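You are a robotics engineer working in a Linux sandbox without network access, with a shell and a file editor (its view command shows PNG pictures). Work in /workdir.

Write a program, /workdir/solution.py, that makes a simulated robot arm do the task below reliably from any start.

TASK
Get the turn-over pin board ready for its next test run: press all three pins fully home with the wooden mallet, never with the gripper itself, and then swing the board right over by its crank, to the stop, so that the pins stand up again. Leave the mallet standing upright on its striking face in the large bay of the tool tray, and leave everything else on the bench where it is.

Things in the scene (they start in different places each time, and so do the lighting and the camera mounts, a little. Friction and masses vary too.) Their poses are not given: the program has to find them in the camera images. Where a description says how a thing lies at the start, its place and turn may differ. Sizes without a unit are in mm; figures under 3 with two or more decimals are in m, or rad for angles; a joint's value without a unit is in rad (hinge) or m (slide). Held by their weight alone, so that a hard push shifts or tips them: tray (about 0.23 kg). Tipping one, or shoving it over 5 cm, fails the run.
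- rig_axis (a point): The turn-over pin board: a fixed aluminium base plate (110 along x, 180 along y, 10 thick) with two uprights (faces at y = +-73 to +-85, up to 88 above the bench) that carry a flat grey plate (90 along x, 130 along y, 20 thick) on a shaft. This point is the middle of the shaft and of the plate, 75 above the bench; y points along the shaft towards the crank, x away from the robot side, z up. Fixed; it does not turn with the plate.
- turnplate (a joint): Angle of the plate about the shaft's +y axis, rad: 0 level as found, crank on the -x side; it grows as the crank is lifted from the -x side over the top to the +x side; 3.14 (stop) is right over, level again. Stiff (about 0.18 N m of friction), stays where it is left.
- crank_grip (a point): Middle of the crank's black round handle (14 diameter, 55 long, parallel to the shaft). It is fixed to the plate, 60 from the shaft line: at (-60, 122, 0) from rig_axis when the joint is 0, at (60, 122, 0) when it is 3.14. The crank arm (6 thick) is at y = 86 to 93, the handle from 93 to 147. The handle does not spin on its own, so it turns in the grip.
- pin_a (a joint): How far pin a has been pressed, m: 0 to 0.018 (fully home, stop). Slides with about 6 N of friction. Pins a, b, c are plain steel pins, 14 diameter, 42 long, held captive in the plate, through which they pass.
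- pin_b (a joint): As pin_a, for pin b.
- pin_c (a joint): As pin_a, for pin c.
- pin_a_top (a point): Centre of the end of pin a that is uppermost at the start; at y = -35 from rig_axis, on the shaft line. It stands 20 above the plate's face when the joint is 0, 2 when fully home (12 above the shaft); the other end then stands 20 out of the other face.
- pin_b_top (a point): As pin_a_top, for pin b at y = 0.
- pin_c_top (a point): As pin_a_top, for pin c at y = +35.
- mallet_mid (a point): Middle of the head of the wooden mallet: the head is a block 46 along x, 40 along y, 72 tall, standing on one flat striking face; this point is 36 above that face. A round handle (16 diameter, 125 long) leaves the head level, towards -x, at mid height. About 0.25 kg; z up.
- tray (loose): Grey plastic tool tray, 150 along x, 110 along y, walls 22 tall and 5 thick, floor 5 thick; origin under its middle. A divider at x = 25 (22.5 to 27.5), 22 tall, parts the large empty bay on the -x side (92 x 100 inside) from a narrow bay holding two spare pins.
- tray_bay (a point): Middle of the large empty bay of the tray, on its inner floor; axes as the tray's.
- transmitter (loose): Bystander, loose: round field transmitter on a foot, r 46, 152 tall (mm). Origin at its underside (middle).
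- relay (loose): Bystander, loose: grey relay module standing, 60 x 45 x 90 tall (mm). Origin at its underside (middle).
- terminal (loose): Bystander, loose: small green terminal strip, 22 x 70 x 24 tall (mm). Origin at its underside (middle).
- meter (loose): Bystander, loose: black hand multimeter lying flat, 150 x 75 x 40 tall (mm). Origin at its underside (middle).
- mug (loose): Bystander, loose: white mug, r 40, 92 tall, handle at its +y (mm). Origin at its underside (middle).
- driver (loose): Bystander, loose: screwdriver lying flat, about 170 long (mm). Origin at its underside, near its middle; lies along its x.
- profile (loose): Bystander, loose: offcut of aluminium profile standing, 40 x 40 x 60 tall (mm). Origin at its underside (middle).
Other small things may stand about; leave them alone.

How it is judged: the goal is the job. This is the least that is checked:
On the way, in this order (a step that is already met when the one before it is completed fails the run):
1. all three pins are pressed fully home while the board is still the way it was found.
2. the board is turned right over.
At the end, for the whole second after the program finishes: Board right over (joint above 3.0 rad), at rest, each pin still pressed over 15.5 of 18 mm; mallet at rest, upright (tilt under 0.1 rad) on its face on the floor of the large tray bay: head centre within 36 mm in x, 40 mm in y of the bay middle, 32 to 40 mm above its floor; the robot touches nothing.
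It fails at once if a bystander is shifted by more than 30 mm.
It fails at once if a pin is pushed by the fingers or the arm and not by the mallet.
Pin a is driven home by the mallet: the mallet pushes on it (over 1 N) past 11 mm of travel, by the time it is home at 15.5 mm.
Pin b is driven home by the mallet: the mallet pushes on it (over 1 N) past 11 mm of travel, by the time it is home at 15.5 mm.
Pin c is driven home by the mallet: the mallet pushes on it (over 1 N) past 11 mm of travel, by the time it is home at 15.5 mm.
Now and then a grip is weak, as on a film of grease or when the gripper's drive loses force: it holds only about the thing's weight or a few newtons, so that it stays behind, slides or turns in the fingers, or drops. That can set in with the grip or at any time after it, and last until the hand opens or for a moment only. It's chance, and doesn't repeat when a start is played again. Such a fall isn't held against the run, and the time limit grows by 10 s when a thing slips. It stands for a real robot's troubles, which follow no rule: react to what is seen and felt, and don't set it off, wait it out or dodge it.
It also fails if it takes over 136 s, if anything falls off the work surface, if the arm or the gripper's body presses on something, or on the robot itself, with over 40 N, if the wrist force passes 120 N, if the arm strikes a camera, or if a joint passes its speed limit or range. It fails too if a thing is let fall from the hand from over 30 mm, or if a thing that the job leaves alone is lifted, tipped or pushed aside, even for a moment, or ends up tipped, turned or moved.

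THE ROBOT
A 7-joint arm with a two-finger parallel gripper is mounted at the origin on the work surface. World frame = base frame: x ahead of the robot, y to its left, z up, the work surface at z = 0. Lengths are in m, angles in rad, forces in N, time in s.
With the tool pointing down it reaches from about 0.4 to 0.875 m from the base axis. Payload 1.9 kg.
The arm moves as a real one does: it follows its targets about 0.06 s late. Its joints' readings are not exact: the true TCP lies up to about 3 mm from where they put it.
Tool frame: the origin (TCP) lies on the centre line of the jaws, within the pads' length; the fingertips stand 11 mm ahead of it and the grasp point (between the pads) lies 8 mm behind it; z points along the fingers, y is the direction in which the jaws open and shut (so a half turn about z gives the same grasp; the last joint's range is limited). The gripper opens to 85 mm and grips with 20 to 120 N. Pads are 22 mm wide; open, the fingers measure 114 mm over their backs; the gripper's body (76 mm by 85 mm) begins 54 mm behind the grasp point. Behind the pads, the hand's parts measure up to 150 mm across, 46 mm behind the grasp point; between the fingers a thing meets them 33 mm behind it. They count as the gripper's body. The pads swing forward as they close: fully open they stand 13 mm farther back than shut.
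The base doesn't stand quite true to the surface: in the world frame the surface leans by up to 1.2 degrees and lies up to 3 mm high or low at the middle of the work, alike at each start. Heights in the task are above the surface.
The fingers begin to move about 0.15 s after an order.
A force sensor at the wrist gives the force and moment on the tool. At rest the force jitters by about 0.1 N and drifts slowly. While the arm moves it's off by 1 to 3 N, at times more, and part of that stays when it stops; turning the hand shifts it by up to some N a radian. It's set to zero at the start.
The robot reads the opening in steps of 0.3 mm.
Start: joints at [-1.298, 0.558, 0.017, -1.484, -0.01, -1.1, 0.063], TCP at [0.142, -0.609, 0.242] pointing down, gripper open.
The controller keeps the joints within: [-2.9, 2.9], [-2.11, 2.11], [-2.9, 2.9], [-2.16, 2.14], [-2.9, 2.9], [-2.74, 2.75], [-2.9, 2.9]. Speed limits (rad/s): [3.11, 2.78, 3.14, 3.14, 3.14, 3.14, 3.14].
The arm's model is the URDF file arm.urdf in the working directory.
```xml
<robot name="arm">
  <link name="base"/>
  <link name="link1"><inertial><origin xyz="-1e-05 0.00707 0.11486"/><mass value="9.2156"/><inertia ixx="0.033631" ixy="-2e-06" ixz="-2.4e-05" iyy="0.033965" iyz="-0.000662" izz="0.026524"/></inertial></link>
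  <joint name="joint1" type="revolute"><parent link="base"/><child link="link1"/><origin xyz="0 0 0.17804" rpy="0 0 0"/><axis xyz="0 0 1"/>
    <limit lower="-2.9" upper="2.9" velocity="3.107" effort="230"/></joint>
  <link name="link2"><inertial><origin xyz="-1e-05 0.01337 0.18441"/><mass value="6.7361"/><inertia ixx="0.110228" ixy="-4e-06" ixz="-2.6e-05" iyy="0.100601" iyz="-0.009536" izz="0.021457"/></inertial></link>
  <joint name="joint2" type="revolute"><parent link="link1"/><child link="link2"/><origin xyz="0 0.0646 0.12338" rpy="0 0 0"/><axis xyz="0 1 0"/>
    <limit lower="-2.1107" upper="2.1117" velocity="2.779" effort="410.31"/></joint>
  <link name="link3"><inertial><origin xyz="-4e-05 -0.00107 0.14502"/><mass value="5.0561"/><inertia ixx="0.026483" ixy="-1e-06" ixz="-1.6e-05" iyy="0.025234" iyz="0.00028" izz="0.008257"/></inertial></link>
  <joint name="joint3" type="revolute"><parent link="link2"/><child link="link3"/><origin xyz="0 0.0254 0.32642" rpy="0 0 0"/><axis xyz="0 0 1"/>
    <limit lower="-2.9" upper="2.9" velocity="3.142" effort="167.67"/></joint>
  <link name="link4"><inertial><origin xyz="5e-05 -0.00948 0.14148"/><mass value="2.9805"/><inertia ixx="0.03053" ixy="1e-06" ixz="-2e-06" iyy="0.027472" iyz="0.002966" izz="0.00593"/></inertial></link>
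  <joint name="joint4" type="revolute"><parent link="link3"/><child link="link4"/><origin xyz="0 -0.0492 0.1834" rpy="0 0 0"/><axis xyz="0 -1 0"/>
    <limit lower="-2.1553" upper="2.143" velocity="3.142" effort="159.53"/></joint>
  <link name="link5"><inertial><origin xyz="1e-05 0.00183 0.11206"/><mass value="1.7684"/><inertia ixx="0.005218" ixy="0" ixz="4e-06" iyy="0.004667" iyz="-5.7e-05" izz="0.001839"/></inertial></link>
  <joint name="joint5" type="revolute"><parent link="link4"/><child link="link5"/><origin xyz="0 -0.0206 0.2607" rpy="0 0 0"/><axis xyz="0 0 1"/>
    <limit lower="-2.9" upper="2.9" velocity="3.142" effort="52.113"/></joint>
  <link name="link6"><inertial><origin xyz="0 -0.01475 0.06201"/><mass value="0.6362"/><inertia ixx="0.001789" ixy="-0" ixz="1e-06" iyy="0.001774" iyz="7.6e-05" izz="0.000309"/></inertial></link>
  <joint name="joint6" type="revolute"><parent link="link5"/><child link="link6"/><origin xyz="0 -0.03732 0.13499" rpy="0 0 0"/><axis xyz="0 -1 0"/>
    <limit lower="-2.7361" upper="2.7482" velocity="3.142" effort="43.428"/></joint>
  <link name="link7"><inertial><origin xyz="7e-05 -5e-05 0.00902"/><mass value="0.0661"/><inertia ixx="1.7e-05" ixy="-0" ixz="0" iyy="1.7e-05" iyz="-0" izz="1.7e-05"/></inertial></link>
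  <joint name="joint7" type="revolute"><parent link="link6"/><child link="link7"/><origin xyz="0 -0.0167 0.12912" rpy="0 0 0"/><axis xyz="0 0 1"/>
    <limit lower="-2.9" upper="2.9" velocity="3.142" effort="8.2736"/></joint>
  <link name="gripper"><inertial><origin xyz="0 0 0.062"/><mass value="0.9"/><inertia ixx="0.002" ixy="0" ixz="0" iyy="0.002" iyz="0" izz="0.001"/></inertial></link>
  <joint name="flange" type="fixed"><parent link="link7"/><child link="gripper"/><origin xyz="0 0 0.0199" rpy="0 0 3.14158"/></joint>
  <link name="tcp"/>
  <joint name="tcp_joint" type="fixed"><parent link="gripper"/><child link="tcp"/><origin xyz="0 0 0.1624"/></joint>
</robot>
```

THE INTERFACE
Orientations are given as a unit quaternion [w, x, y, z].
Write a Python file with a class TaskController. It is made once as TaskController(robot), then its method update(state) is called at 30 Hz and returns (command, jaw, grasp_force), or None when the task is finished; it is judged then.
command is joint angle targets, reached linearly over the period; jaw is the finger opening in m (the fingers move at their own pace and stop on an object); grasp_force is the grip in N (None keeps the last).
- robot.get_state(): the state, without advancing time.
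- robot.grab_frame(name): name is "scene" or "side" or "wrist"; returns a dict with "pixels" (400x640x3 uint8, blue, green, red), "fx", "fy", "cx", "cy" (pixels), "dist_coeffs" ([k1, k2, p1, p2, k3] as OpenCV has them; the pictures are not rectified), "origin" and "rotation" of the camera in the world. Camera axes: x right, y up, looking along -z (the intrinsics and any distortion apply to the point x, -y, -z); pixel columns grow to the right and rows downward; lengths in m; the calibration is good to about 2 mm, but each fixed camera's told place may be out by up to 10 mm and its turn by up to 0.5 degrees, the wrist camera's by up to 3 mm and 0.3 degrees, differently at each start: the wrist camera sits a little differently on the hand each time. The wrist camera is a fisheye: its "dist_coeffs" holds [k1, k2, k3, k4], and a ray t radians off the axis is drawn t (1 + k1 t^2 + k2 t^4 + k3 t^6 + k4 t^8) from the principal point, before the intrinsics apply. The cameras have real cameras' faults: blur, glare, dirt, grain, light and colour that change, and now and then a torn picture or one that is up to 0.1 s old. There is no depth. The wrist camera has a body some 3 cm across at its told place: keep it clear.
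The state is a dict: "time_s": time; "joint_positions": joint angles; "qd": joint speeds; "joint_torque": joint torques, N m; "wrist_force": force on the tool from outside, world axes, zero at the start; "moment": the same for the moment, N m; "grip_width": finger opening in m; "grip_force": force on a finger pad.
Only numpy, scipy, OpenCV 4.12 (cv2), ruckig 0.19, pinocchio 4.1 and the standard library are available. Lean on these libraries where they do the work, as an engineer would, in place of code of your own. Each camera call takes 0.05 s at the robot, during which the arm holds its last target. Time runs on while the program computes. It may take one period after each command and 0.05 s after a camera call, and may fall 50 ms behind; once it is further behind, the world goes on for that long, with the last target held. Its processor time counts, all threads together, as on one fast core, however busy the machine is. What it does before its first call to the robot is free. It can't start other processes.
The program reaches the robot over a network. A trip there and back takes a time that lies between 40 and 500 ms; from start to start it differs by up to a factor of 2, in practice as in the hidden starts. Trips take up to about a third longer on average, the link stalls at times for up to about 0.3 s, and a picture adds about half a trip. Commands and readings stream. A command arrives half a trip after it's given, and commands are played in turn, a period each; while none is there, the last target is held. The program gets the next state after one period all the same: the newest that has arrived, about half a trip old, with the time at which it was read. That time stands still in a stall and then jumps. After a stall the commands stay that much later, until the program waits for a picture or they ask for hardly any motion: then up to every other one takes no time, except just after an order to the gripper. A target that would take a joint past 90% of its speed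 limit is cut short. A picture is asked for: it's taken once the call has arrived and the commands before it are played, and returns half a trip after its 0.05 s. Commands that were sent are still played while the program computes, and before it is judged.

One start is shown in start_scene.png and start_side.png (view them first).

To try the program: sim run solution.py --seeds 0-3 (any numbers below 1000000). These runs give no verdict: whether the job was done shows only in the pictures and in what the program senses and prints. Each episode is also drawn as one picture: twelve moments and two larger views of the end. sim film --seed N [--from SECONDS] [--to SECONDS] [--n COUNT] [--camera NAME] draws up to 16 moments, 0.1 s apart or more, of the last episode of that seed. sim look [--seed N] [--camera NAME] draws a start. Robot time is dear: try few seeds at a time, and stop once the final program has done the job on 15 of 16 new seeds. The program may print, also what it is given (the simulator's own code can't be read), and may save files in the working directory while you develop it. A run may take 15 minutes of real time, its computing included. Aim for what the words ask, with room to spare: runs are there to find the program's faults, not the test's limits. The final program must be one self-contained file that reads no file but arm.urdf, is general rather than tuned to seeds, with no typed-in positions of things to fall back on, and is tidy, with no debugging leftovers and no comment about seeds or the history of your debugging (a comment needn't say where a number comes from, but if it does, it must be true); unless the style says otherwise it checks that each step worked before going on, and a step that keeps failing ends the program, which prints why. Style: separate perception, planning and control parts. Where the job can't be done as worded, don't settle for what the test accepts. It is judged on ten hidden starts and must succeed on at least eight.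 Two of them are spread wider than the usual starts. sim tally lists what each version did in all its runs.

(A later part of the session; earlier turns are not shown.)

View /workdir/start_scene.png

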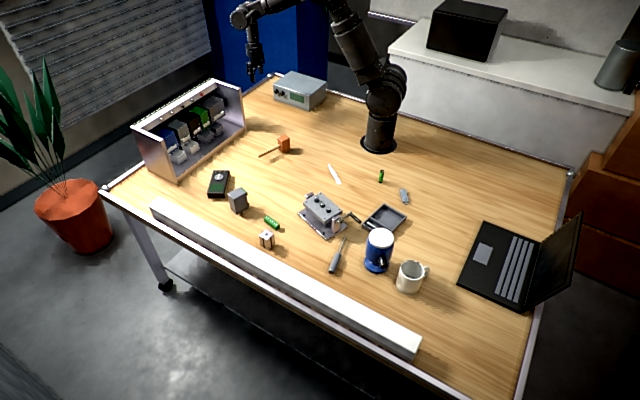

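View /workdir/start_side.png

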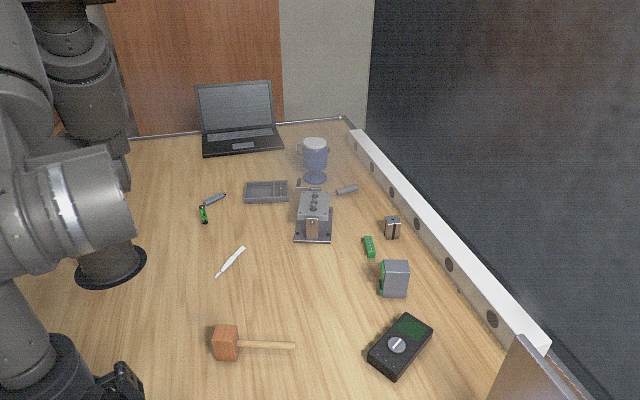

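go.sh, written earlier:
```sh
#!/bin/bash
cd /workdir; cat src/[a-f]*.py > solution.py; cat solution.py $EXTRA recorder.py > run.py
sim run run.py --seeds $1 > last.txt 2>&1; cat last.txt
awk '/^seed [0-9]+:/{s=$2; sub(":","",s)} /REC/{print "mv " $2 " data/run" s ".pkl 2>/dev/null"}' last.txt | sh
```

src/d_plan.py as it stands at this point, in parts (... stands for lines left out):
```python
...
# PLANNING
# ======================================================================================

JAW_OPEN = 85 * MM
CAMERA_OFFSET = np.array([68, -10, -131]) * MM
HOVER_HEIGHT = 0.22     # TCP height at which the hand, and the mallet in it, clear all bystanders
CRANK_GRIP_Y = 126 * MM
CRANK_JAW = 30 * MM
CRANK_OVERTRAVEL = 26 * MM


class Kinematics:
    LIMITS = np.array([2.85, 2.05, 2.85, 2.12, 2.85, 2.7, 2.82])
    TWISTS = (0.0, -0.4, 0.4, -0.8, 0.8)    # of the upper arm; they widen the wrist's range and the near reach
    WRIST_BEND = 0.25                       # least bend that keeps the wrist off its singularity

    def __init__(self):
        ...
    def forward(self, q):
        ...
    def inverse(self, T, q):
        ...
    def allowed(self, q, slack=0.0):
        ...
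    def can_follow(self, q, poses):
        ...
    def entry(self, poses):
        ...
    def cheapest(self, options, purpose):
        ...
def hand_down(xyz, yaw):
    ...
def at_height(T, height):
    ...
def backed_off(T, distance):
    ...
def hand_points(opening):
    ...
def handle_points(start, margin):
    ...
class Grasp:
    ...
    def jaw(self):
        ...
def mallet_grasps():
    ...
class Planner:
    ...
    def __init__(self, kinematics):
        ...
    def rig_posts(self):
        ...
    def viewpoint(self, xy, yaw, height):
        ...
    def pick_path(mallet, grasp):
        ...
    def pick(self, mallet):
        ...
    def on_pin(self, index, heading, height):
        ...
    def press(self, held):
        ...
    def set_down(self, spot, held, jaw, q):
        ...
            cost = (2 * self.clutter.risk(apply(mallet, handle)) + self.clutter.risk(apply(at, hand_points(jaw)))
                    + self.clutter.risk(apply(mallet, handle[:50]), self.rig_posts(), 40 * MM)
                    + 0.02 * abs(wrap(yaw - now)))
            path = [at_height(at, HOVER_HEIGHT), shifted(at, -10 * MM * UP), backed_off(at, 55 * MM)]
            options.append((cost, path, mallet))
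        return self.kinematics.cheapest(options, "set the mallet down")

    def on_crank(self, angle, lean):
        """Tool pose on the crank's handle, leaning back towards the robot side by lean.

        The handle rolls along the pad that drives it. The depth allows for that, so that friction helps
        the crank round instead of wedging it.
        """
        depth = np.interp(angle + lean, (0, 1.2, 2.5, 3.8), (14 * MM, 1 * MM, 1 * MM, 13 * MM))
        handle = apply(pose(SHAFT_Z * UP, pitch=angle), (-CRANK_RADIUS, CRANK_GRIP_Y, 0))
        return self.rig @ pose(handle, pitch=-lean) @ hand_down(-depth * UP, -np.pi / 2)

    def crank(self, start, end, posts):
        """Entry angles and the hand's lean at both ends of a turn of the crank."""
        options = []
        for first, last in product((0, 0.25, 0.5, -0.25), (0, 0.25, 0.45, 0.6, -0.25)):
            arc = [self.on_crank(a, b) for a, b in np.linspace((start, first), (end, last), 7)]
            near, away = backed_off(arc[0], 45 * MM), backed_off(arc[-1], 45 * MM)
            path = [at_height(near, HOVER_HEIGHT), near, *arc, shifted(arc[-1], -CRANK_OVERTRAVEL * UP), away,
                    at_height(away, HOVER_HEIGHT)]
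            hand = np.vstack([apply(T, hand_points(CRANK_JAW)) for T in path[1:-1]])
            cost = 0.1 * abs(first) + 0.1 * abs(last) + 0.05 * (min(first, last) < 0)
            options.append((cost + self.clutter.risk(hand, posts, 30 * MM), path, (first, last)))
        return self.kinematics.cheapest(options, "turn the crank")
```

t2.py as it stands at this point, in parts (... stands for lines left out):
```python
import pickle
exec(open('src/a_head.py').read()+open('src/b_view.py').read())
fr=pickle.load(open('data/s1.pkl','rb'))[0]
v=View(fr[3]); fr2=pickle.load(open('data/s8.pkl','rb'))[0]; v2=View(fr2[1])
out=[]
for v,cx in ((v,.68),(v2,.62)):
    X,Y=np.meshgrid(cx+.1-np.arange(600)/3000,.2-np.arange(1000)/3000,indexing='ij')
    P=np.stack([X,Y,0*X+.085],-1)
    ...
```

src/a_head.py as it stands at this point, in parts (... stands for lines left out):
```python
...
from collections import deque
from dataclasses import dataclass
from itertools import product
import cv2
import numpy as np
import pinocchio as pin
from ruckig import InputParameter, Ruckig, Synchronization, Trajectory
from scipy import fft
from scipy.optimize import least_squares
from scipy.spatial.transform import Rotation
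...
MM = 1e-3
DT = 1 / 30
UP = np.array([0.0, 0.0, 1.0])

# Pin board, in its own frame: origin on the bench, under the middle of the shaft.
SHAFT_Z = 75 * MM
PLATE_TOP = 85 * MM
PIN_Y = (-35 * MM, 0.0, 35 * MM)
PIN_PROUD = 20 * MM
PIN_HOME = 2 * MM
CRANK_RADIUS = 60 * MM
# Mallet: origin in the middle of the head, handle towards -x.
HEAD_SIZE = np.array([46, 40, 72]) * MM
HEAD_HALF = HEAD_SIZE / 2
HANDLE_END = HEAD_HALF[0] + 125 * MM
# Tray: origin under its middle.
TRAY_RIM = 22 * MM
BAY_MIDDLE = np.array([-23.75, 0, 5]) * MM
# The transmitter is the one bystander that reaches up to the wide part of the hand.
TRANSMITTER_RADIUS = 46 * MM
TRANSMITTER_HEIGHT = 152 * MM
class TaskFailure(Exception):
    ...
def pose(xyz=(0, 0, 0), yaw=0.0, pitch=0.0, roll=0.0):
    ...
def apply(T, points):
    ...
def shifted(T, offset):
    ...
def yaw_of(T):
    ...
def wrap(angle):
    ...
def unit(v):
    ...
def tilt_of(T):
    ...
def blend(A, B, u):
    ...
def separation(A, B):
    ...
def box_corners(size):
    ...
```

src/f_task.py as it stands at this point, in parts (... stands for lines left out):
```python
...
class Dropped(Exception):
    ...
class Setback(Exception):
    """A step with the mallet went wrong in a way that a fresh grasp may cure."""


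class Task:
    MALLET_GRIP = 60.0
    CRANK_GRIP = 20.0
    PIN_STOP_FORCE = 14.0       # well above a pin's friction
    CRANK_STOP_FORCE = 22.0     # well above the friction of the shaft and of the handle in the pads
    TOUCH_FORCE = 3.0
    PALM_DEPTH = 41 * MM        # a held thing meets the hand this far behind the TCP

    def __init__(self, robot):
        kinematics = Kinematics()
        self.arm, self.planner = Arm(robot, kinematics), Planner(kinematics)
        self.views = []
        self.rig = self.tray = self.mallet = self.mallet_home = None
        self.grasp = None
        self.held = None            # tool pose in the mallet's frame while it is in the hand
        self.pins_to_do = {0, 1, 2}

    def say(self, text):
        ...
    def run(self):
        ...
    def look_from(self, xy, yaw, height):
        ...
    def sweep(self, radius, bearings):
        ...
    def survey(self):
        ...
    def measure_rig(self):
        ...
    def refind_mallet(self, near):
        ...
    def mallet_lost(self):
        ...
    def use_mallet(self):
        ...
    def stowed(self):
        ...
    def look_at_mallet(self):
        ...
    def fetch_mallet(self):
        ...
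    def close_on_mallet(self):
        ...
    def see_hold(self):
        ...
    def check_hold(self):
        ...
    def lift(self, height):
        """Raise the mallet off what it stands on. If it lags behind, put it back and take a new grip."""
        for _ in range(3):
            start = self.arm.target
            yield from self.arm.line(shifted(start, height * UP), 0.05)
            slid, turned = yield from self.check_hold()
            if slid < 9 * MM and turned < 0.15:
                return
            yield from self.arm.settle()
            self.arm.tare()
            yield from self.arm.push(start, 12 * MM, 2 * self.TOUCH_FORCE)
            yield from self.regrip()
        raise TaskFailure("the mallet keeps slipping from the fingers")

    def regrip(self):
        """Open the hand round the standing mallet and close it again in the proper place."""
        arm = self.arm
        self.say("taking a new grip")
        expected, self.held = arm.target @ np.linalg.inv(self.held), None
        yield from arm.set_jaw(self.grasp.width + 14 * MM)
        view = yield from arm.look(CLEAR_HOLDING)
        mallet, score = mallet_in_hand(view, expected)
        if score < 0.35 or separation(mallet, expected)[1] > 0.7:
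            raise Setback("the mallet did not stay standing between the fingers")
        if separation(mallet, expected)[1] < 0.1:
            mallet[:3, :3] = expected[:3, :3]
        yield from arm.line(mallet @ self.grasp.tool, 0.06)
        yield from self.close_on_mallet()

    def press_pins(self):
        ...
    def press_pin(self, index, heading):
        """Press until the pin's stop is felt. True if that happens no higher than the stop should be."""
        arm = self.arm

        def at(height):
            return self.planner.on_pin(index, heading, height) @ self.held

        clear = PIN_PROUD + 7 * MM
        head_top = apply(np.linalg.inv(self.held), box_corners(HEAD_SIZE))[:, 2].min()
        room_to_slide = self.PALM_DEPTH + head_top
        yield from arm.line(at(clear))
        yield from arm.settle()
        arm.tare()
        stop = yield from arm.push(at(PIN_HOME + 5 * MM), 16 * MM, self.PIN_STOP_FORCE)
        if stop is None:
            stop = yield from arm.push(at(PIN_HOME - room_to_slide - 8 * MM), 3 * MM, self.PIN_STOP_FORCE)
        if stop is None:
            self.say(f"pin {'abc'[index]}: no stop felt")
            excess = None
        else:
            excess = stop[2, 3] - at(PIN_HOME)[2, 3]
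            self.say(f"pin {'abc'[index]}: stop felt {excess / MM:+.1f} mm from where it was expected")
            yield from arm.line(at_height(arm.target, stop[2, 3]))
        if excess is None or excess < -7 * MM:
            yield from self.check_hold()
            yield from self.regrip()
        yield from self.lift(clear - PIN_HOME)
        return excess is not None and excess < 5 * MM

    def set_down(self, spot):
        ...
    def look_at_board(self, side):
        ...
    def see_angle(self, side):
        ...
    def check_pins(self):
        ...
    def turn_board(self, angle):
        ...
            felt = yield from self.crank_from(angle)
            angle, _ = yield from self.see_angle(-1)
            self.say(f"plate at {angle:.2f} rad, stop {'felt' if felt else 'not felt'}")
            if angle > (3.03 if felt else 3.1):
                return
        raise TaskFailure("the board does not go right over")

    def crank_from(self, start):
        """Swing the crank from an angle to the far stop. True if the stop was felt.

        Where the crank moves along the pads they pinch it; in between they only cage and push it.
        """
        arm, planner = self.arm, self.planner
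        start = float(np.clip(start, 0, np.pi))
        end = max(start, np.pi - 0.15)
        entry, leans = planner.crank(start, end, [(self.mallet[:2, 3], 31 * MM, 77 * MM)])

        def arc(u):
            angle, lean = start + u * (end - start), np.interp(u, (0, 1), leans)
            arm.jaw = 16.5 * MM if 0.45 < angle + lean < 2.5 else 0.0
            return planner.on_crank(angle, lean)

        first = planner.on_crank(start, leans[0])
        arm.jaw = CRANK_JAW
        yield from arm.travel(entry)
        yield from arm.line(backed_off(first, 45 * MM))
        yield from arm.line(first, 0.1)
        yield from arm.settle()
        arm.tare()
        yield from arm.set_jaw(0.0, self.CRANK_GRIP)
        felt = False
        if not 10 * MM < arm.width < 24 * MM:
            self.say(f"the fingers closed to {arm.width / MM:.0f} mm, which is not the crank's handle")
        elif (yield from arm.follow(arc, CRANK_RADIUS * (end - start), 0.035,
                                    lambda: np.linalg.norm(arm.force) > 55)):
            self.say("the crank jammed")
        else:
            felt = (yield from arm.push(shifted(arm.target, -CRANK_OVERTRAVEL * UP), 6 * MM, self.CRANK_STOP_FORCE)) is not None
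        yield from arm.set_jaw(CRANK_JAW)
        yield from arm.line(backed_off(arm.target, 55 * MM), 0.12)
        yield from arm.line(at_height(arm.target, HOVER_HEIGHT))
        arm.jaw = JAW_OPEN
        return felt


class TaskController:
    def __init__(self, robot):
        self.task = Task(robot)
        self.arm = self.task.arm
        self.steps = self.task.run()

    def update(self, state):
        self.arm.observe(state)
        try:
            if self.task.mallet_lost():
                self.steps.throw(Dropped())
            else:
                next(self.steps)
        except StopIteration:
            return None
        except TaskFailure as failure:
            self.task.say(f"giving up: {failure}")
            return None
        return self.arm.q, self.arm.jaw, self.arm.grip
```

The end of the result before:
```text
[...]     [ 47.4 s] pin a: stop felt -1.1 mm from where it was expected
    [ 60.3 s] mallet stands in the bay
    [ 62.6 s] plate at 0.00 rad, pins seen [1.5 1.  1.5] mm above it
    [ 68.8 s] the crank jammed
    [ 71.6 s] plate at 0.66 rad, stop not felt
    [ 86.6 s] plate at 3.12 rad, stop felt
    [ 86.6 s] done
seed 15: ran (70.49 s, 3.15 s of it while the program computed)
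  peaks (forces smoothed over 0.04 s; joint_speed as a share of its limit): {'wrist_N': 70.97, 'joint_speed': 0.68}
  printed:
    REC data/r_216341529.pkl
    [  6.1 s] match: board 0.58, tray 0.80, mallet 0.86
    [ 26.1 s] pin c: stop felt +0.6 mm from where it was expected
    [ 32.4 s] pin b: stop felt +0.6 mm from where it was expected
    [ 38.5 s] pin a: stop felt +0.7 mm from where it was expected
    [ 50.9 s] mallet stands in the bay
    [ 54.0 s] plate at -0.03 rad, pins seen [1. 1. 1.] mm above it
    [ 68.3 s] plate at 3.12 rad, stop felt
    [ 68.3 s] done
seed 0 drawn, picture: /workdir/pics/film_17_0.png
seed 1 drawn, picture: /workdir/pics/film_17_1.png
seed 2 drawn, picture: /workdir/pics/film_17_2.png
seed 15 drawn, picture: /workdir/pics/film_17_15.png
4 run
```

```bash
cd /workdir; python3 -c "
exec(open('an.py').read())
for s in (0,1,2,15): phases(s)
fr,log=load(0)
dump(log,16.5,20,6);print();dump(log,26,38,10);print();dump(log,72.5,76.5,3)
fr,log=load(1); print(); dump(log,55,59,3)
fr,log=load(15); print(); dump(log,56.5,65.5,6)
"
```

```text
0 mallet peak 35 crank [0, 6, 6, 25, 50, 74, 42, 9, 9, 0, 11, 14, 4, 6, 5, 4, 4, 4, 4, 9, 10, 10, 9, 10, 11, 13, 14, 15, 18, 40, 55]
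1 mallet peak 24 crank [0, 4, 8, 26, 49, 48, 5, 4, 1, 10, 5, 10, 7, 5, 4, 4, 3, 3, 3, 9, 8, 8, 9, 9, 9, 10, 12, 13, 14, 26, 42]
2 mallet peak 49 crank [0, 2, 2, 18, 37, 62, 20, 17, 8, 7, 4, 10, 13, 4, 6, 4, 5, 4, 4, 4, 3, 8, 9, 8, 10, 11, 13, 15, 17, 31, 53]
15 mallet peak 37 crank [0, 8, 13, 10, 10, 3, 4, 4, 12, 7, 5, 5, 4, 4, 4, 9, 11, 28, 35, 67, 71]
16.52 [ 292.6 -325.2  193.9] [ 292.3 -325.2  220. ] [-1.6  0.4  0.1] [0.01 0.05 0.  ] w 85.1 f 0
16.72 [ 293.1 -325.2  151.1] [ 292.5 -325.3  219.7] [-1.6  0.6  0.2] [0.01 0.05 0.  ] w 85.1 f 0
16.92 [ 293.6 -325.2  112.3] [ 293.8 -325.9  204.6] [-1.4  0.1  0.3] [0.01 0.05 0.01] w 66.1 f 0
17.12 [ 293.7 -325.2   98.3] [ 293.8 -325.7  162.3] [-1.5  0.6  0.9] [0.01 0.06 0.  ] w 66.1 f 0
17.32 [ 293.7 -325.2   95.9] [ 293.5 -325.4  119.5] [-1.9  0.2 -0.6] [0.   0.06 0.  ] w 66.1 f 0
17.52 [ 293.7 -325.2   78.2] [ 293.  -325.1   98.5] [-1.7  0.3 -1.2] [0.   0.06 0.  ] w 66.1 f 0
17.72 [ 293.7 -325.2   58.2] [ 293.9 -325.4   97.7] [-2.4  0.6 -0.2] [0.02 0.07 0.01] w 66.1 f 0
17.92 [ 293.7 -325.2   43.7] [ 294.9 -325.7   84.2] [-1.4  0.8  0.1] [0.01 0.06 0.  ] w 66.1 f 0
18.12 [ 293.7 -325.2   43.1] [ 293.3 -325.1   61.3] [-1.6  0.3 -0.3] [0.01 0.06 0.01] w 66.1 f 0
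18.32 [ 293.7 -325.2   43.1] [ 292.7 -324.8   43.6] [-1.5  0.  -0.5] [-0.01  0.05  0.  ] w 66.1 f 0
18.52 [ 293.7 -325.2   43.1] [ 292.4 -324.7   41.3] [-1.6 -0.1  0.1] [ 0.01  0.05 -0.  ] w 66.1 f 0
18.72 [ 293.7 -325.2   43.1] [ 292.6 -324.8   41.7] [-1.7 -0.  -0. ] [-0.01  0.06  0.01] w 62.6 f 0
18.92 [ 293.7 -325.2   43.1] [ 293.3 -325.1   42.9] [-1.8 -0.2 -0.4] [-0.02  0.07  0.  ] w 39.3 f 60
19.12 [ 293.7 -325.2   45.2] [ 293.3 -325.2   42.9] [-1.4  0.1 -2.4] [0.01 0.06 0.  ] w 39.3 f 60
19.32 [ 293.7 -325.2   55. ] [ 293.3 -325.2   43. ] [-1.4 -0.  -2.5] [0.01 0.05 0.  ] w 39.3 f 60
19.52 [ 293.7 -325.2   58.1] [ 293.5 -325.3   43.3] [-1.5  0.  -2.6] [0.02 0.06 0.01] w 39.3 f 60
19.72 [ 293.7 -325.2   58.1] [ 293.5 -326.5   52.9] [-2.  -0.  -2.2] [0.02 0.06 0.  ] w 39.3 f 61

26.01 [ 492.2 -139.3  148.2] [ 492.7 -139.6  156.7] [-0.  -0.1  0.4] [-0.05 -0.1   0.01] w 39.6 f 54
26.34 [ 492.2 -139.3  142.8] [ 492.5 -139.5  150.9] [ 0.1 -0.3 -0.2] [-0.05 -0.1   0.  ] w 39.6 f 54
26.68 [ 492.2 -139.3  137.6] [ 492.3 -139.5  144.8] [-1.3  0.2  5.7] [-0.02  0.14  0.  ] w 39.6 f 54
26.92 [ 492.2 -139.3  137.5] [ 492.3 -139.5  140.8] [-0.8  0.   5.6] [-0.03  0.05  0.01] w 39.6 f 54
27.34 [ 492.2 -139.3  136.8] [ 492.3 -139.5  137.2] [ 0.5 -0.3  5.2] [-0.11 -0.19  0.01] w 39.6 f 54
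27.68 [ 492.2 -139.3  135.8] [ 492.3 -139.5  137.2] [ 0.4 -0.2  5.1] [-0.11 -0.19  0.01] w 39.6 f 54
28.01 [ 492.2 -139.3  134.8] [ 492.3 -139.5  136.7] [ 0.5 -0.7  5.6] [-0.16 -0.23  0.01] w 39.6 f 54
28.34 [ 492.2 -139.3  133.8] [ 492.3 -139.6  135.3] [-0.3 -0.1  5.7] [-0.11 -0.06  0.01] w 39.6 f 54
28.68 [ 492.2 -139.3  132.8] [ 492.1 -139.5  134.1] [ 1.1 -0.7  5.7] [-0.2  -0.32  0.01] w 39.6 f 54
29.01 [ 492.2 -139.3  131.8] [ 492.1 -139.5  133.2] [ 1.  -0.5  5.7] [-0.19 -0.28 -0.  ] w 39.6 f 54
29.34 [ 492.2 -139.3  130.8] [ 492.2 -139.5  132.2] [ 0.7 -0.6  5.7] [-0.19 -0.26  0.  ] w 39.6 f 54
29.68 [ 492.2 -139.3  129.8] [ 492.2 -139.5  131.2] [ 0.5 -0.7  5.4] [-0.18 -0.25  0.01] w 39.6 f 54
30.01 [ 492.2 -139.3  128.8] [ 492.2 -139.5  130.3] [ 0.2 -0.8  7.4] [-0.24 -0.15  0.02] w 39.6 f 54
30.34 [ 492.2 -139.3  128.1] [ 492.2 -139.5  129.3] [ 0.3 -0.7  7.5] [-0.21 -0.16  0.01] w 39.6 f 54
30.68 [ 492.2 -139.3  127.1] [ 492.2 -139.6  128.9] [-0.7 -0.5  7.3] [-0.15  0.05  0.02] w 39.6 f 54
31.01 [ 492.2 -139.3  126.1] [ 492.4 -139.6  127.9] [-1.2  0.4  7.8] [0.04 0.22 0.02] w 39.6 f 54
31.34 [ 492.2 -139.3  125.1] [ 492.2 -139.5  126.7] [ 0.3 -0.6  7.8] [-0.18 -0.18  0.01] w 39.6 f 54
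31.68 [ 492.2 -139.3  124.1] [ 492.2 -139.6  125.7] [ 0.4 -0.5  7.7] [-0.17 -0.17  0.01] w 39.6 f 54
32.01 [ 492.2 -139.3  123.1] [ 492.2 -139.5  124.7] [ 0.3 -0.4  7.8] [-0.17 -0.17  0.  ] w 39.6 f 54
32.34 [ 492.2 -139.3  122.1] [ 492.2 -139.6  123.7] [ 0.4 -0.5  7.7] [-0.16 -0.18  0.01] w 39.6 f 54
32.67 [ 492.2 -139.3  121.1] [ 492.2 -139.6  122.7] [ 0.4 -0.6  7.7] [-0.16 -0.17  0.01] w 39.6 f 54
33.01 [ 492.2 -139.3  120.1] [ 492.2 -139.5  121.7] [-0.1 -0.4  8.3] [-0.13 -0.16  0.01] w 39.6 f 54
33.34 [ 492.2 -139.3  119.1] [ 492.2 -139.6  120.9] [-0.3  0.2 12.2] [-0.   -0.03  0.02] w 39.6 f 53
33.67 [ 492.2 -139.3  120.5] [ 492.3 -139.6  120.2] [-1.   0.7 17. ] [0.09 0.12 0.02] w 39.6 f 52
34.01 [ 492.2 -139.3  120.5] [ 492.4 -139.6  119.5] [-1.9  0.8 21.7] [0.18 0.28 0.02] w 39.6 f 50
35.02 [ 492.2 -139.3  120.5] [ 492.4 -139.6  119.5] [-1.8  0.8 20.5] [0.14 0.25 0.01] w 39.6 f 50
35.35 [ 492.2 -139.3  120.5] [ 492.3 -139.6  119.4] [-0.1 -0.2  2.8] [-0.06 -0.09  0.  ] w 52.6 f 0
35.68 [ 492.2 -139.3  120.5] [ 492.4 -139.   119.4] [-0.  -0.2  2.4] [-0.07 -0.1   0.  ] w 53.9 f 0
36.67 [ 491.7 -140.   122.3] [ 492.  -138.9  120.4] [-0.1  0.   2.4] [-0.06 -0.09  0.01] w 53.9 f 0
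37.00 [ 489.6 -142.5  128.4] [ 492.1 -138.7  120.6] [ 0.4 -0.7  2.7] [-0.11 -0.1   0.01] w 53.9 f 0
37.33 [ 488.6 -143.8  131.5] [ 491.4 -138.1  127.4] [0.3 0.2 2.9] [-0.1  -0.07 -0.01] w 53.9 f 0
37.67 [ 488.6 -143.8  131.5] [ 489.6 -141.2  132.6] [ 0.  -0.3  3.3] [-0.14 -0.04 -0.01] w 53.9 f 0
38.00 [ 488.6 -143.8  131.5] [ 489.  -143.1  132.2] [0.2 0.2 2.9] [-0.12 -0.04 -0.01] w 50.4 f 0

72.50 [488.3 -27.2 107. ] [492.9 -28.  155.4] [-0.1 -0.   2.7] [-0.06 -0.09  0.01] w 30.1 f 0
72.60 [488.3 -27.2 106. ] [492.4 -28.1 133.9] [-0.3 -0.2  2.6] [-0.06 -0.1   0.01] w 30.1 f 0
72.70 [488.2 -27.2 100.1] [491.8 -28.1 117.5] [-0.6  0.2  2.5] [-0.06 -0.1   0.  ] w 30.1 f 0
72.80 [488.3 -27.2  90.3] [490.6 -28.1 108.5] [-0.  -0.5  1.9] [-0.06 -0.1   0.01] w 30.1 f 0
72.90 [488.3 -27.2  80.3] [489.5 -28.1 106.6] [-0.2  0.4  2.9] [-0.05 -0.1   0.01] w 30.1 f 0
73.00 [488.3 -27.2  70.5] [489.  -28.1 106.2] [-0.   0.2  2.5] [-0.05 -0.1   0.01] w 30.1 f 0
73.10 [488.3 -27.2  63.5] [489.9 -28.4 105.1] [0.1 0.3 3.7] [-0.05 -0.1   0.01] w 30.1 f 0
73.20 [488.3 -27.2  62. ] [490.2 -28.3  97.5] [-0.2  0.1  3.5] [-0.07 -0.11  0.01] w 30.1 f 0
73.30 [488.3 -27.2  62. ] [489.1 -27.3  85.3] [-0.4  0.4  2.7] [-0.05 -0.09  0.01] w 30.1 f 0
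73.40 [488.3 -27.2  62. ] [488.2 -27.   73.8] [-0.5 -0.8  2.9] [-0.06 -0.1   0.01] w 30.1 f 0
73.50 [488.3 -27.2  62. ] [487.8 -26.9  64.4] [-0. -0.  2.] [-0.05 -0.1   0.01] w 30.1 f 0
73.60 [488.3 -27.2  62. ] [487.2 -26.8  60.2] [-0.1 -0.   2.1] [-0.05 -0.1   0.  ] w 30.1 f 0
73.70 [488.3 -27.2  62. ] [487.4 -26.8  60.2] [-0.   0.3  2.9] [-0.05 -0.1   0.01] w 30.1 f 0
73.80 [488.3 -27.2  62. ] [487.4 -26.9  60.2] [-0.2  0.1  0.1] [-0.06 -0.1   0.02] w 30.1 f 0
73.90 [488.3 -27.2  62. ] [487.4 -26.8  60.1] [ 0.  -0.   0.3] [-0.06 -0.11  0.01] w 30.1 f 0
74.00 [488.3 -27.2  62. ] [487.6 -26.9  60.5] [ 0.2  0.2 -0. ] [-0.05 -0.11  0.  ] w 30.1 f 0
74.10 [488.3 -27.2  62. ] [487.9 -26.8  61.2] [0.  0.  0.4] [-0.05 -0.11  0.01] w 30.1 f 0
74.20 [488.3 -27.2  62. ] [488.1 -26.8  61.6] [-0.1  0.1  0.2] [-0.06 -0.1   0.01] w 30.1 f 0
74.30 [488.3 -27.2  62. ] [488.2 -26.8  61.8] [-0.1  0.   0.2] [-0.06 -0.1   0.01] w 21.7 f 0
74.40 [488.3 -27.2  62. ] [488.5 -27.   61.8] [ 1.  -4.9  1.1] [-0.84 -0.4  -0.06] w 13.3 f 27
74.50 [488.3 -27.2  62. ] [488.5 -27.   61.9] [ 1.1 -5.4  0. ] [-0.97 -0.28 -0.07] w 13.3 f 27
74.60 [488.3 -27.2  64.2] [488.5 -26.9  61.9] [ 0.9 -5.5 -0.1] [-0.96 -0.28 -0.07] w 13.3 f 27
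74.70 [488.5 -27.3  68.3] [488.5 -27.   61.9] [ 1.1 -5.5 -0. ] [-0.96 -0.28 -0.07] w 13.3 f 27
74.80 [488.8 -27.5  72.4] [488.5 -27.   61.9] [ 1.  -5.4  0. ] [-0.96 -0.28 -0.06] w 13.3 f 27
74.90 [489.4 -27.8  76.5] [488.5 -27.   61.9] [ 1.1 -5.2  0.1] [-0.95 -0.28 -0.06] w 13.3 f 27
75.00 [490.1 -28.2  80.5] [488.6 -27.   62.2] [-2.2 -5.6 -4.3] [-0.95  0.3  -0.07] w 13.3 f 26
75.10 [490.9 -28.7  84.5] [488.5 -26.9  65. ] [  4.9  -6.  -11. ] [-0.89 -0.56 -0.05] w 13.3 f 26
75.20 [492.  -29.4  88.4] [488.6 -27.   69.1] [ 12.5 -11.7 -11.2] [-1.82 -1.89 -0.06] w 13.3 f 26
75.30 [493.2 -30.1  92.3] [489.2 -27.3  73.1] [ 18.7 -18.3 -13.4] [-2.96 -2.91 -0.1 ] w 13.3 f 26
75.40 [494.6 -30.9  96. ] [490.1 -27.8  77.2] [ 20.2 -27.7 -16.5] [-4.55 -3.09 -0.16] w 13.3 f 27
75.50 [496.1 -31.8  99.7] [491.2 -28.4  81.1] [ 22.5 -37.7 -22.2] [-6.12 -3.49 -0.24] w 13.3 f 27
75.60 [497.7 -32.7 103.2] [492.7 -29.3  84.9] [ 25.2 -39.  -27.4] [-6.32 -3.94 -0.24] w 13.3 f 28
75.70 [497.7 -32.7 103.2] [494.3 -30.3  88.6] [ 28.7 -42.4 -34.9] [-6.77 -4.45 -0.26] w 13.3 f 28
75.80 [497.7 -32.7 103.2] [496.3 -31.5  92.1] [ 33.  -44.8 -43.5] [-7.19 -5.07 -0.25] w 13.3 f 28
75.90 [497.7 -32.7 103.2] [497.2 -32.2  95.4] [ 32.4 -37.6 -47.3] [-5.96 -4.96 -0.21] w 16.5 f 23
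76.00 [497.7 -32.7 103.2] [499.2 -33.   98.6] [ 29.9 -27.7 -40.2] [-4.47 -4.61 -0.14] w 16.5 f 20
76.10 [497.7 -32.7 104.2] [499.4 -32.9 101. ] [ 25.1 -16.2 -29.8] [-2.63 -3.99 -0.07] w 16.5 f 15
76.20 [497.7 -32.7 110.3] [495.9 -32.7 101.5] [-0.9 -1.1 -0.3] [-0.14  0.01  0.01] w 24.9 f 0
76.30 [497.7 -32.7 121.4] [495.3 -32.7 102. ] [-0.1  0.   0.4] [-0.06 -0.1   0.01] w 30.1 f 0
76.40 [497.7 -32.7 133.4] [494.7 -32.3 102. ] [-0.2  0.7  0.6] [-0.03 -0.11  0.01] w 30.1 f 0
76.50 [497.7 -32.7 145.4] [494.9 -31.9 102.3] [-0.3  0.3 -0.3] [-0.05 -0.1   0.01] w 30.1 f 0

55.02 [561.7 106.6 105.4] [565.8 106.7 128.9] [0.  0.5 3.7] [-0.01  0.   -0.  ] w 30.1 f 0
55.12 [561.7 106.6 103.2] [565.1 106.6 114.3] [-0.2  0.1  3. ] [-0.01 -0.   -0.01] w 30.1 f 0
55.23 [561.7 106.6  95.4] [563.6 106.2 106.9] [-0.2  0.1  2.4] [-0.    0.01 -0.01] w 30.1 f 0
55.33 [561.7 106.6  85.5] [563.  106.3 105.7] [0.2 0.2 3.5] [ 0.01  0.   -0.01] w 30.1 f 0
55.42 [561.7 106.6  75.5] [562.9 106.9 105.4] [-0.1  0.3  3.8] [ 0.02  0.01 -0.01] w 30.1 f 0
55.52 [561.7 106.6  66. ] [563.6 106.8 102.1] [0.1 0.1 4.4] [-0.01  0.   -0.01] w 30.1 f 0
55.62 [561.7 106.6  61. ] [563.  106.7  91.8] [-0.3  0.2  4. ] [-0.    0.01 -0.01] w 30.1 f 0
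55.73 [561.7 106.6  60.4] [561.9 106.4  79.5] [-0.7 -0.3  2.9] [-0.01  0.    0.  ] w 30.1 f 0
55.83 [561.7 106.6  60.4] [561.4 106.3  68.7] [ 0.6 -0.3  3. ] [ 0.   -0.   -0.01] w 30.1 f 0
55.92 [561.7 106.6  60.4] [561.  106.2  60.7] [0.1 0.4 2.6] [-0.01  0.01 -0.  ] w 30.1 f 0
56.02 [561.7 106.6  60.4] [560.9 106.1  58.7] [-0.1  0.   3.5] [ 0. -0. -0.] w 30.1 f 0
56.12 [561.7 106.6  60.4] [560.9 106.2  58.7] [-0.   0.   0.1] [-0.   -0.   -0.01] w 30.1 f 0
56.23 [561.7 106.6  60.4] [560.9 106.1  58.7] [0.1 0.1 0.3] [-0.01  0.   -0.01] w 30.1 f 0
56.33 [561.7 106.6  60.4] [560.9 106.2  58.7] [-0.   0.1  0.3] [-0.01 -0.   -0.  ] w 30.1 f 0
56.42 [561.7 106.6  60.4] [560.9 106.2  58.7] [0.  0.1 0.1] [-0.  0. -0.] w 30.1 f 0
56.52 [561.7 106.6  60.4] [561.2 106.2  59.2] [-0.1 -0.2 -0.1] [-0. -0. -0.] w 30.1 f 0
56.62 [561.7 106.6  60.4] [561.4 106.3  59.9] [ 0.1 -0.2 -0. ] [-0.   -0.01  0.  ] w 16.8 f 0
56.73 [561.7 106.6  60.4] [561.8 106.3  60.2] [ 1.1 -1.9 -3.5] [-0.31 -0.1  -0.04] w 13.3 f 27
56.83 [561.7 106.6  60.7] [561.8 106.3  60.2] [ 1.  -1.5 -3.3] [-0.23 -0.11 -0.03] w 13.3 f 27
56.92 [561.8 106.6  64. ] [561.8 106.4  60.2] [ 0.9 -1.5 -3.2] [-0.25 -0.11 -0.03] w 13.3 f 27
57.02 [562.1 106.7  68.1] [561.8 106.3  60.1] [ 1.  -1.6 -3.4] [-0.25 -0.11 -0.04] w 13.3 f 27
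57.12 [562.6 106.7  72.2] [561.8 106.4  60.2] [ 1.  -1.8 -3.6] [-0.26 -0.12 -0.03] w 13.3 f 27
57.23 [563.3 106.7  76.3] [561.7 106.3  61.5] [ 2.5 -1.  -7.5] [-0.23 -0.2  -0.04] w 13.3 f 26
57.33 [564.1 106.7  80.3] [561.8 106.3  65.3] [ 10.7   0.1 -10.5] [-0.08 -1.38 -0.01] w 13.3 f 26
57.42 [565.2 106.8  84.3] [562.1 106.3  69.5] [ 19.4  -1.  -11.3] [-0.2  -2.9  -0.02] w 13.3 f 26
57.52 [566.5 106.8  88.2] [563.  106.5  73.7] [ 21.3  -4.9 -13.7] [-0.86 -3.19 -0.04] w 13.3 f 26
57.62 [568.  106.8  92. ] [564.1 106.6  77.6] [ 24.9 -10.5 -16.6] [-1.77 -3.74 -0.08] w 13.3 f 27
57.73 [569.6 106.9  95.7] [565.6 106.7  81.5] [ 30.4 -17.5 -20.7] [-2.92 -4.5  -0.14] w 13.3 f 27
57.83 [571.4 107.   99.3] [567.5 106.8  85.2] [ 35.1 -22.4 -25.9] [-3.62 -5.27 -0.2 ] w 13.3 f 27
57.92 [572.7 107.  101.7] [569.6 107.   88.9] [ 40.2 -24.6 -33.5] [-4.02 -6.09 -0.21] w 13.3 f 27
58.02 [572.7 107.  101.7] [572.  107.1  92.3] [ 44.5 -26.8 -41.7] [-4.38 -6.85 -0.22] w 13.3 f 27
58.12 [572.7 107.  101.7] [572.2 107.8  95.9] [ 33.6  -4.7 -34.1] [-0.69 -5.09 -0.06] w 16.5 f 16
58.23 [572.7 107.  101.7] [572.8 108.1  99.4] [ 21.8   0.3 -20.9] [-0.03 -3.42 -0.02] w 16.5 f 11
58.33 [572.7 107.  103.9] [572.8 108.1 100.4] [ 21.    0.9 -20.5] [ 0.08 -3.29 -0.01] w 16.5 f 10
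58.42 [572.7 107.  112.1] [569.3 107.4 100.8] [0.1 0.4 0.3] [ 0.04 -0.01 -0.01] w 29.3 f 0
58.52 [572.7 107.  123.9] [569.3 107.3 100.9] [-0.1 -0.2 -0.1] [-0.01 -0.    0.  ] w 30.1 f 0
58.62 [572.7 107.  135.9] [569.2 107.3 101.3] [-0.3 -0.2 -0.4] [-0.01  0.01 -0.01] w 30.1 f 0
58.73 [572.7 107.  147.5] [570.  107.5 106.2] [ 0.5 -0.2 -0.4] [ 0.02  0.   -0.01] w 30.1 f 0
58.83 [572.7 107.  155. ] [571.1 107.  117.9] [ 0.4  0.3 -0.8] [-0. -0. -0.] w 30.1 f 0
58.92 [572.7 107.  156.7] [572.3 107.  131.8] [0.1 0.4 0.2] [-0.    0.   -0.01] w 30.1 f 0

56.52 [473.8 228.4 165.7] [472.7 228.1 218.3] [1.4 1.8 4. ] [-0.01  0.04  0.  ] w 30.1 f 0
56.73 [473.8 228.4 125.1] [476.3 233.3 194.1] [2.1 1.5 3.5] [-0.02 -0.   -0.  ] w 30.1 f 0
56.92 [473.8 228.4 107.9] [474.6 233.9 148.4] [2.5 1.9 2.5] [-0.01 -0.01 -0.01] w 30.1 f 0
57.12 [473.8 228.4 106.4] [474.  232.8 113.5] [1.8 2.8 2.6] [ 0.01 -0.01  0.01] w 30.1 f 0
57.33 [473.8 228.4  90.7] [473.6 230.3 106.2] [2.2 2.2 2.9] [-0.01 -0.    0.01] w 30.1 f 0
57.52 [473.8 228.4  70.8] [474.5 230.4 103.8] [1.9 2.2 3.5] [-0.01 -0.01  0.01] w 30.1 f 0
57.73 [473.8 228.4  62.3] [473.9 229.1  82.5] [1.7 2.1 2.3] [-0.01  0.    0.01] w 30.1 f 0
57.92 [473.8 228.4  62.3] [473.2 228.   63. ] [1.8 2.1 2.8] [-0.01 -0.01  0.  ] w 30.1 f 0
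58.12 [473.8 228.4  62.3] [473.6 227.2  60.9] [2.1 1.8 2.9] [-0.01 -0.    0.  ] w 30.1 f 0
58.33 [473.8 228.4  62.3] [473.6 227.1  60.9] [-0.1 -0.   0.1] [0.01 0.   0.  ] w 30.1 f 0
58.52 [473.8 228.4  62.3] [473.9 227.6  62. ] [-0.1 -0.1 -0. ] [ 0.01 -0.01  0.  ] w 30.1 f 0
58.73 [473.8 228.4  62.3] [473.7 227.8  62.4] [-8.1  2.9  5.3] [0.51 1.38 0.  ] w 13.3 f 26
58.92 [473.9 228.4  64.6] [473.7 227.8  62.5] [-7.5  1.6  2.3] [0.29 1.25 0.01] w 13.3 f 26
59.12 [474.7 228.5  73. ] [473.7 227.8  62.5] [-7.5  1.5  2.2] [0.26 1.23 0.01] w 13.3 f 26
59.33 [476.3 228.7  81.3] [473.9 227.7  66.9] [-6.9  6.4 -7.1] [1.   1.46 0.08] w 13.3 f 25
59.52 [478.6 229.   89.4] [475.1 228.   75.7] [-7.9  4.  -5.9] [0.63 1.56 0.15] w 13.3 f 25
59.73 [481.6 229.4  97.2] [477.1 228.3  84. ] [-7.3  4.6 -5.8] [0.7  1.48 0.17] w 13.3 f 25
59.92 [485.3 229.9 104.6] [480.  228.6  92.1] [-5.8  5.3 -5.9] [0.77 1.29 0.19] w 13.3 f 24
60.12 [489.6 230.4 111.5] [484.3 227.9 100.4] [-3.  -0.2 -2.5] [-0.03  0.48  0.02] w 16.5 f 1
60.33 [494.4 231.  117.9] [487.6 229.  107.9] [-2.7 -1.3 -2.1] [-0.32  0.49  0.  ] w 16.5 f 1
60.52 [499.7 231.7 123.7] [491.5 230.  114.5] [-2.  -0.4 -2.5] [-0.1   0.48  0.  ] w 16.5 f 1
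60.73 [505.5 232.4 128.3] [495.4 230.2 120.1] [-2.8  1.2 -2.1] [0.17 0.57 0.03] w 16.5 f 1
60.92 [511.8 233.2 131.2] [499.5 229.8 124.9] [-3.   2.3 -2. ] [0.37 0.69 0.06] w 16.5 f 2
61.12 [518.5 234.  133.3] [505.2 230.6 128.9] [-8.  -2.   5.3] [-0.41  1.4  -0.01] w 16.5 f 4
61.33 [525.3 234.9 134.7] [511.8 231.8 131.6] [-6.1 -1.1  3.6] [-0.35  1.06 -0.03] w 16.5 f 3
61.52 [532.2 235.8 135.3] [518.4 233.  133.7] [-4.8 -1.6  3.5] [-0.3   0.89 -0.04] w 16.5 f 2
61.73 [539.2 236.6 135. ] [526.3 235.4 136.1] [-3.4 -3.4 -0.2] [-0.69  0.71 -0.12] w 16.5 f 2
61.92 [546.1 237.5 134. ] [535.1 236.7 137.9] [-3.9 -0.5  2.6] [-0.16  0.74 -0.01] w 16.5 f 2
62.12 [552.8 238.3 132.1] [542.5 237.1 135.9] [-3.8  0.6  2. ] [0.03 0.71 0.03] w 16.5 f 1
62.33 [559.2 239.1 129.5] [549.3 237.5 133.7] [-3.2 -0.2  2.1] [-0.15  0.67 -0.  ] w 16.5 f 1
62.52 [565.3 239.9 126.1] [555.7 238.7 131.1] [-3.7 -1.1  1.9] [-0.14  0.67 -0.01] w 16.5 f 1
62.73 [571.2 240.6 121.3] [561.9 239.6 128.1] [-3.5 -0.3  1.7] [-0.12  0.68  0.  ] w 16.5 f 1
62.92 [576.8 241.4 115.5] [567.9 240.4 124.3] [-3.4  0.1  1.5] [-0.14  0.67 -0.01] w 16.5 f 1
63.12 [581.9 242.  109.1] [573.4 241.1 118.7] [-5.3  0.6  6.6] [-0.05  1.04  0.07] w 13.3 f 25
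63.33 [586.4 242.5 102.2] [579.  241.9 112.8] [-6.6 -2.   5.9] [-0.45  1.27 -0.09] w 13.3 f 26
63.52 [590.2 243.   94.9] [584.3 242.6 106.3] [-10.1  -7.8   3.5] [-1.35  2.1  -0.43] w 13.3 f 26
63.73 [593.3 243.4  87.3] [589.  243.3  99.2] [-20.  -19.1  -2.7] [-3.25  3.95 -1.06] w 13.3 f 26
63.92 [595.7 243.7  79.5] [592.2 243.7  91.3] [-24.5 -18.4   0.3] [-3.14  4.45 -1.03] w 13.3 f 25
64.12 [596.4 243.8  76.5] [593.9 243.8  83.1] [-32.  -19.7   3.4] [-3.37  5.5  -1.11] w 13.3 f 26
64.33 [596.4 243.8  75.5] [594.6 244.   75.6] [-50.1 -18.7  35.8] [-2.79  5.84 -0.93] w 13.3 f 29
64.53 [596.4 243.8  75.5] [594.8 244.1  75.4] [-53.7 -23.1  37.5] [-3.47  6.38 -1.23] w 13.3 f 30
64.72 [596.4 243.8  75.5] [595.4 244.7  75.3] [-11.6  -5.2   3.4] [-0.88  1.92 -0.27] w 15.7 f 5
64.92 [596.4 243.8  75.5] [597.9 244.   75.8] [-0.1  0.1  0.4] [-0.04  0.28 -0.  ] w 30.1 f 0
65.12 [594.5 243.6  79.3] [597.9 244.   75.8] [-0.1  0.1  0.3] [-0.05  0.29 -0.  ] w 30.1 f 0
65.33 [585.1 242.4  99.1] [597.9 244.   75.8] [-0.1  0.   0.5] [-0.04  0.28 -0.  ] w 30.1 f 0
```

```bash
cd /workdir; python3 - <<'E'
s=open('src/d_plan.py').read()
a=s.index("    def on_crank"); b=s.index("    def crank(")
s=s[:a]+'''    def on_crank(self, angle, lean, jaw=0.0):
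        """Tool pose on the crank's handle, leaning back towards the robot side by lean.

        With the jaws open, the rear pad is put against the handle. The handle rolls along the pad that pushes
        it, so the hand rises a little faster than that: friction then helps the crank instead of wedging it.
        """
        depth = np.interp(angle + lean, (CRANK_PUSHED[0], 1.15), (13 * MM, 4 * MM))
        handle = apply(pose(SHAFT_Z * UP, pitch=angle), (-CRANK_RADIUS, CRANK_GRIP_Y, 0))
        gap = max(0.0, jaw - CRANK_HANDLE) / 2
        return self.rig @ pose(handle, pitch=-lean) @ hand_down((gap, 0, -depth), -np.pi / 2)

'''+s[b:]
s=s.replace("CRANK_JAW = 30 * MM\n","CRANK_JAW = 30 * MM\nCRANK_PUSHED = (0.38, 2.55)     # range of crank angle plus hand lean in which one pad can push the crank\n")
open('src/d_plan.py','w').write(s)
s=open('src/a_head.py').read()
s=s.replace("CRANK_RADIUS = 60 * MM\n","CRANK_RADIUS = 60 * MM\nCRANK_HANDLE = 14 * MM\n")
open('src/a_head.py','w').write(s)
s=open('src/f_task.py').read()
a=s.index("    def crank_from"); b=s.index("class TaskController")
s=s[:a]+'''    def crank_from(self, start):
        """Take the crank at an angle, swing it to the far stop and withdraw. True if the stop was felt."""
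        arm, planner = self.arm, self.planner
        start = float(np.clip(start, 0, np.pi))
        end = max(start, np.pi - 0.15)
        entry, leans = planner.crank(start, end, [(self.mallet[:2, 3], 31 * MM, 77 * MM)])
        first = planner.on_crank(start, leans[0])
        arm.jaw = CRANK_JAW
        yield from arm.travel(entry)
        yield from arm.line(backed_off(first, 45 * MM))
        yield from arm.line(first, 0.1)
        yield from arm.settle()
        arm.tare()
        felt = False
        if (yield from self.pinch_crank()) and (yield from self.swing_crank((start, leans[0]), (end, leans[1]))):
            beyond = shifted(arm.target, -CRANK_OVERTRAVEL * UP)
            felt = (yield from arm.push(beyond, 4 * MM, self.CRANK_STOP_FORCE)) is not None
        yield from arm.set_jaw(CRANK_JAW)
        yield from arm.line(backed_off(arm.target, 55 * MM), 0.12)
        yield from arm.line(at_height(arm.target, HOVER_HEIGHT))
        arm.jaw = JAW_OPEN
        return felt

    def pinch_crank(self):
        yield from self.arm.set_jaw(0.0, self.CRANK_GRIP)
        if abs(self.arm.width - CRANK_HANDLE) < 4 * MM:
            return True
        self.say(f"the fingers closed to {self.arm.width / MM:.0f} mm, which is not the crank's handle")
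        return False

    def swing_crank(self, start, end):
        """Carry the pinched crank between two (angle, lean) pairs. False if it jams or is lost.

        The pads pinch it only where it moves along them; in between they open a little and one pushes it.
        """
        arm, planner = self.arm, self.planner
        start, end = np.array(start), np.array(end)
        shares = np.interp(CRANK_PUSHED, (start.sum(), end.sum() + 1e-9), (0, 1))
        marks = [start + share * (end - start) for share in (0, *shares, 1)]
        for a, b, jaw in zip(marks, marks[1:], (0.0, CRANK_HANDLE + 5 * MM, 0.0)):
            if np.allclose(a, b):
                continue
            if jaw:
                yield from arm.set_jaw(jaw)
            yield from arm.line(planner.on_crank(*a, jaw), 0.02)
            if (yield from arm.follow(lambda u: planner.on_crank(*(a + u * (b - a)), jaw), CRANK_RADIUS * abs(b - a).max(),
                                      0.05 if jaw else 0.03, lambda: np.linalg.norm(arm.force) > self.JAM_FORCE)):
                self.say("the crank jammed")
                return False
            if jaw:
                yield from arm.line(planner.on_crank(*b), 0.02)
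                if not (yield from self.pinch_crank()):
                    return False
        return True


'''+s[b:]
s=s.replace("CRANK_STOP_FORCE = 22.0 ","CRANK_STOP_FORCE = 20.0 ").replace("    TOUCH_FORCE = 3.0\n","    JAM_FORCE = 55.0\n    TOUCH_FORCE = 3.0\n")
s=s.replace('''        stop = yield from arm.push(at(PIN_HOME + 5 * MM), 16 * MM, self.PIN_STOP_FORCE)
        if stop is None:
            stop = yield from arm.push(at(PIN_HOME - room_to_slide - 8 * MM), 3 * MM, self.PIN_STOP_FORCE)
''','''        yield from arm.line(at(PIN_HOME + self.creep_from), 20 * MM, lambda: arm.force[2] > self.PIN_STOP_FORCE)
        stop = yield from arm.push(at(PIN_HOME - room_to_slide - 8 * MM), 3 * MM, self.PIN_STOP_FORCE)
''')
s=s.replace('''            yield from self.regrip()
        yield from self.lift(clear - PIN_HOME)
        return excess is not None and excess < 5 * MM''','''            yield from self.regrip()
        elif -4 * MM < excess < 7 * MM:
            self.creep_from = excess + 3.5 * MM
        yield from self.lift(clear - PIN_HOME)
        return excess is not None and excess < 7 * MM''')
s=s.replace("        self.pins_to_do = {0, 1, 2}\n","        self.pins_to_do = {0, 1, 2}\n        self.creep_from = 5 * MM    # height above a pin's expected stop from which the press goes slowly\n")
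s=s.replace('''            mallet[:3, :3] = expected[:3, :3]
''','''            mallet[:3, :3] = expected[:3, :3]
        jaw_axis = view.tool[:3, 1]
        mallet = shifted(mallet, jaw_axis * np.clip(jaw_axis @ (expected - mallet)[:3, 3], -4 * MM, 4 * MM))
''')
open('src/f_task.py','w').write(s)
E
./go.sh 5,8,12,14 | grep -v REC; python3 -c "
exec(open('an.py').read())
for s in (5,8,12,14): phases(s)"
```

```text
seed 5: ran (77.44 s, 2.97 s of it while the program computed)
  peaks (forces smoothed over 0.04 s; joint_speed as a share of its limit): {'wrist_N': 44.88, 'joint_speed': 0.68}
  printed:
    [  6.3 s] match: board 0.66, tray 0.80, mallet 0.97
    [ 27.1 s] pin c: stop felt +1.0 mm from where it was expected
    [ 33.4 s] pin b: stop felt -0.1 mm from where it was expected
    [ 39.3 s] pin a: stop felt -0.4 mm from where it was expected
    [ 52.5 s] mallet stands in the bay
    [ 55.2 s] plate at -0.03 rad, pins seen [1.  1.  1.5] mm above it
    [ 75.0 s] plate at 3.12 rad, stop felt
    [ 75.0 s] done
seed 8: ran (81.71 s, 2.83 s of it while the program computed)
  peaks (forces smoothed over 0.04 s; joint_speed as a share of its limit): {'wrist_N': 47.4, 'joint_speed': 0.68}
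  printed:
    [  6.5 s] match: board 0.63, tray 0.81, mallet 0.78
    [ 30.3 s] pin c: stop felt -1.6 mm from where it was expected
    [ 36.7 s] pin b: stop felt -1.3 mm from where it was expected
    [ 42.8 s] pin a: stop felt -1.0 mm from where it was expected
    [ 56.1 s] mallet stands in the bay
    [ 58.9 s] plate at 0.00 rad, pins seen [1.  1.  1.5] mm above it
    [ 79.1 s] plate at 3.12 rad, stop felt
    [ 79.1 s] done
seed 12: ran (77.98 s, 2.85 s of it while the program computed)
  peaks (forces smoothed over 0.04 s; joint_speed as a share of its limit): {'wrist_N': 39.81, 'joint_speed': 0.68}
  printed:
    [  6.3 s] match: board 0.61, tray 0.84, mallet 1.02
    [ 28.1 s] pin c: stop felt -1.7 mm from where it was expected
    [ 34.4 s] pin b: stop felt -2.5 mm from where it was expected
    [ 40.7 s] pin a: stop felt -3.4 mm from where it was expected
    [ 53.0 s] mallet stands in the bay
    [ 54.9 s] plate at -0.05 rad, pins seen [1. 1. 1.] mm above it
    [ 75.6 s] plate at 3.09 rad, stop felt
    [ 75.6 s] done
seed 14: ran (79.35 s, 2.95 s of it while the program computed)
  peaks (forces smoothed over 0.04 s; joint_speed as a share of its limit): {'wrist_N': 48.96, 'joint_speed': 0.68}
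  printed:
    [  6.5 s] match: board 0.68, tray 0.79, mallet 0.96
    [ 30.0 s] pin c: stop felt -0.5 mm from where it was expected
    [ 36.0 s] pin b: stop felt +0.1 mm from where it was expected
    [ 42.1 s] pin a: stop felt +0.2 mm from where it was expected
    [ 54.4 s] mallet stands in the bay
    [ 56.7 s] plate at -0.03 rad, pins seen [1.5 1.  1. ] mm above it
    [ 76.8 s] plate at 3.12 rad, stop felt
    [ 76.8 s] done
seed 5 drawn, picture: /workdir/pics/film_21_5.png
seed 8 drawn, picture: /workdir/pics/film_21_8.png
seed 12 drawn, picture: /workdir/pics/film_21_12.png
seed 14 drawn, picture: /workdir/pics/film_21_14.png
4 run
5 mallet peak 32 crank [0, 1, 1, 11, 21, 25, 5, 3, 0, 1, 5, 4, 3, 7, 5, 4, 4, 4, 4, 9, 18, 17, 12, 10, 11, 10, 12, 11, 12, 13, 14, 13, 14, 15, 16, 17, 18, 24, 35, 45]
8 mallet peak 34 crank [0, 4, 5, 7, 18, 21, 1, 0, 0, 7, 8, 8, 5, 3, 5, 5, 4, 4, 3, 9, 17, 17, 17, 10, 10, 10, 11, 12, 13, 14, 15, 16, 16, 18, 19, 19, 18, 22, 34, 46]
12 mallet peak 16 crank [0, 5, 5, 9, 16, 14, 1, 1, 6, 10, 17, 22, 3, 8, 6, 5, 4, 4, 3, 3, 11, 11, 11, 10, 10, 9, 10, 11, 12, 12, 13, 12, 12, 13, 13, 14, 15, 16, 17, 18, 22, 31, 40]
14 mallet peak 32 crank [1, 3, 6, 9, 26, 46, 7, 7, 7, 1, 9, 12, 13, 7, 6, 5, 4, 4, 3, 8, 27, 27, 27, 9, 9, 9, 9, 10, 11, 12, 13, 14, 15, 14, 15, 16, 17, 18, 25, 38, 49]
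```

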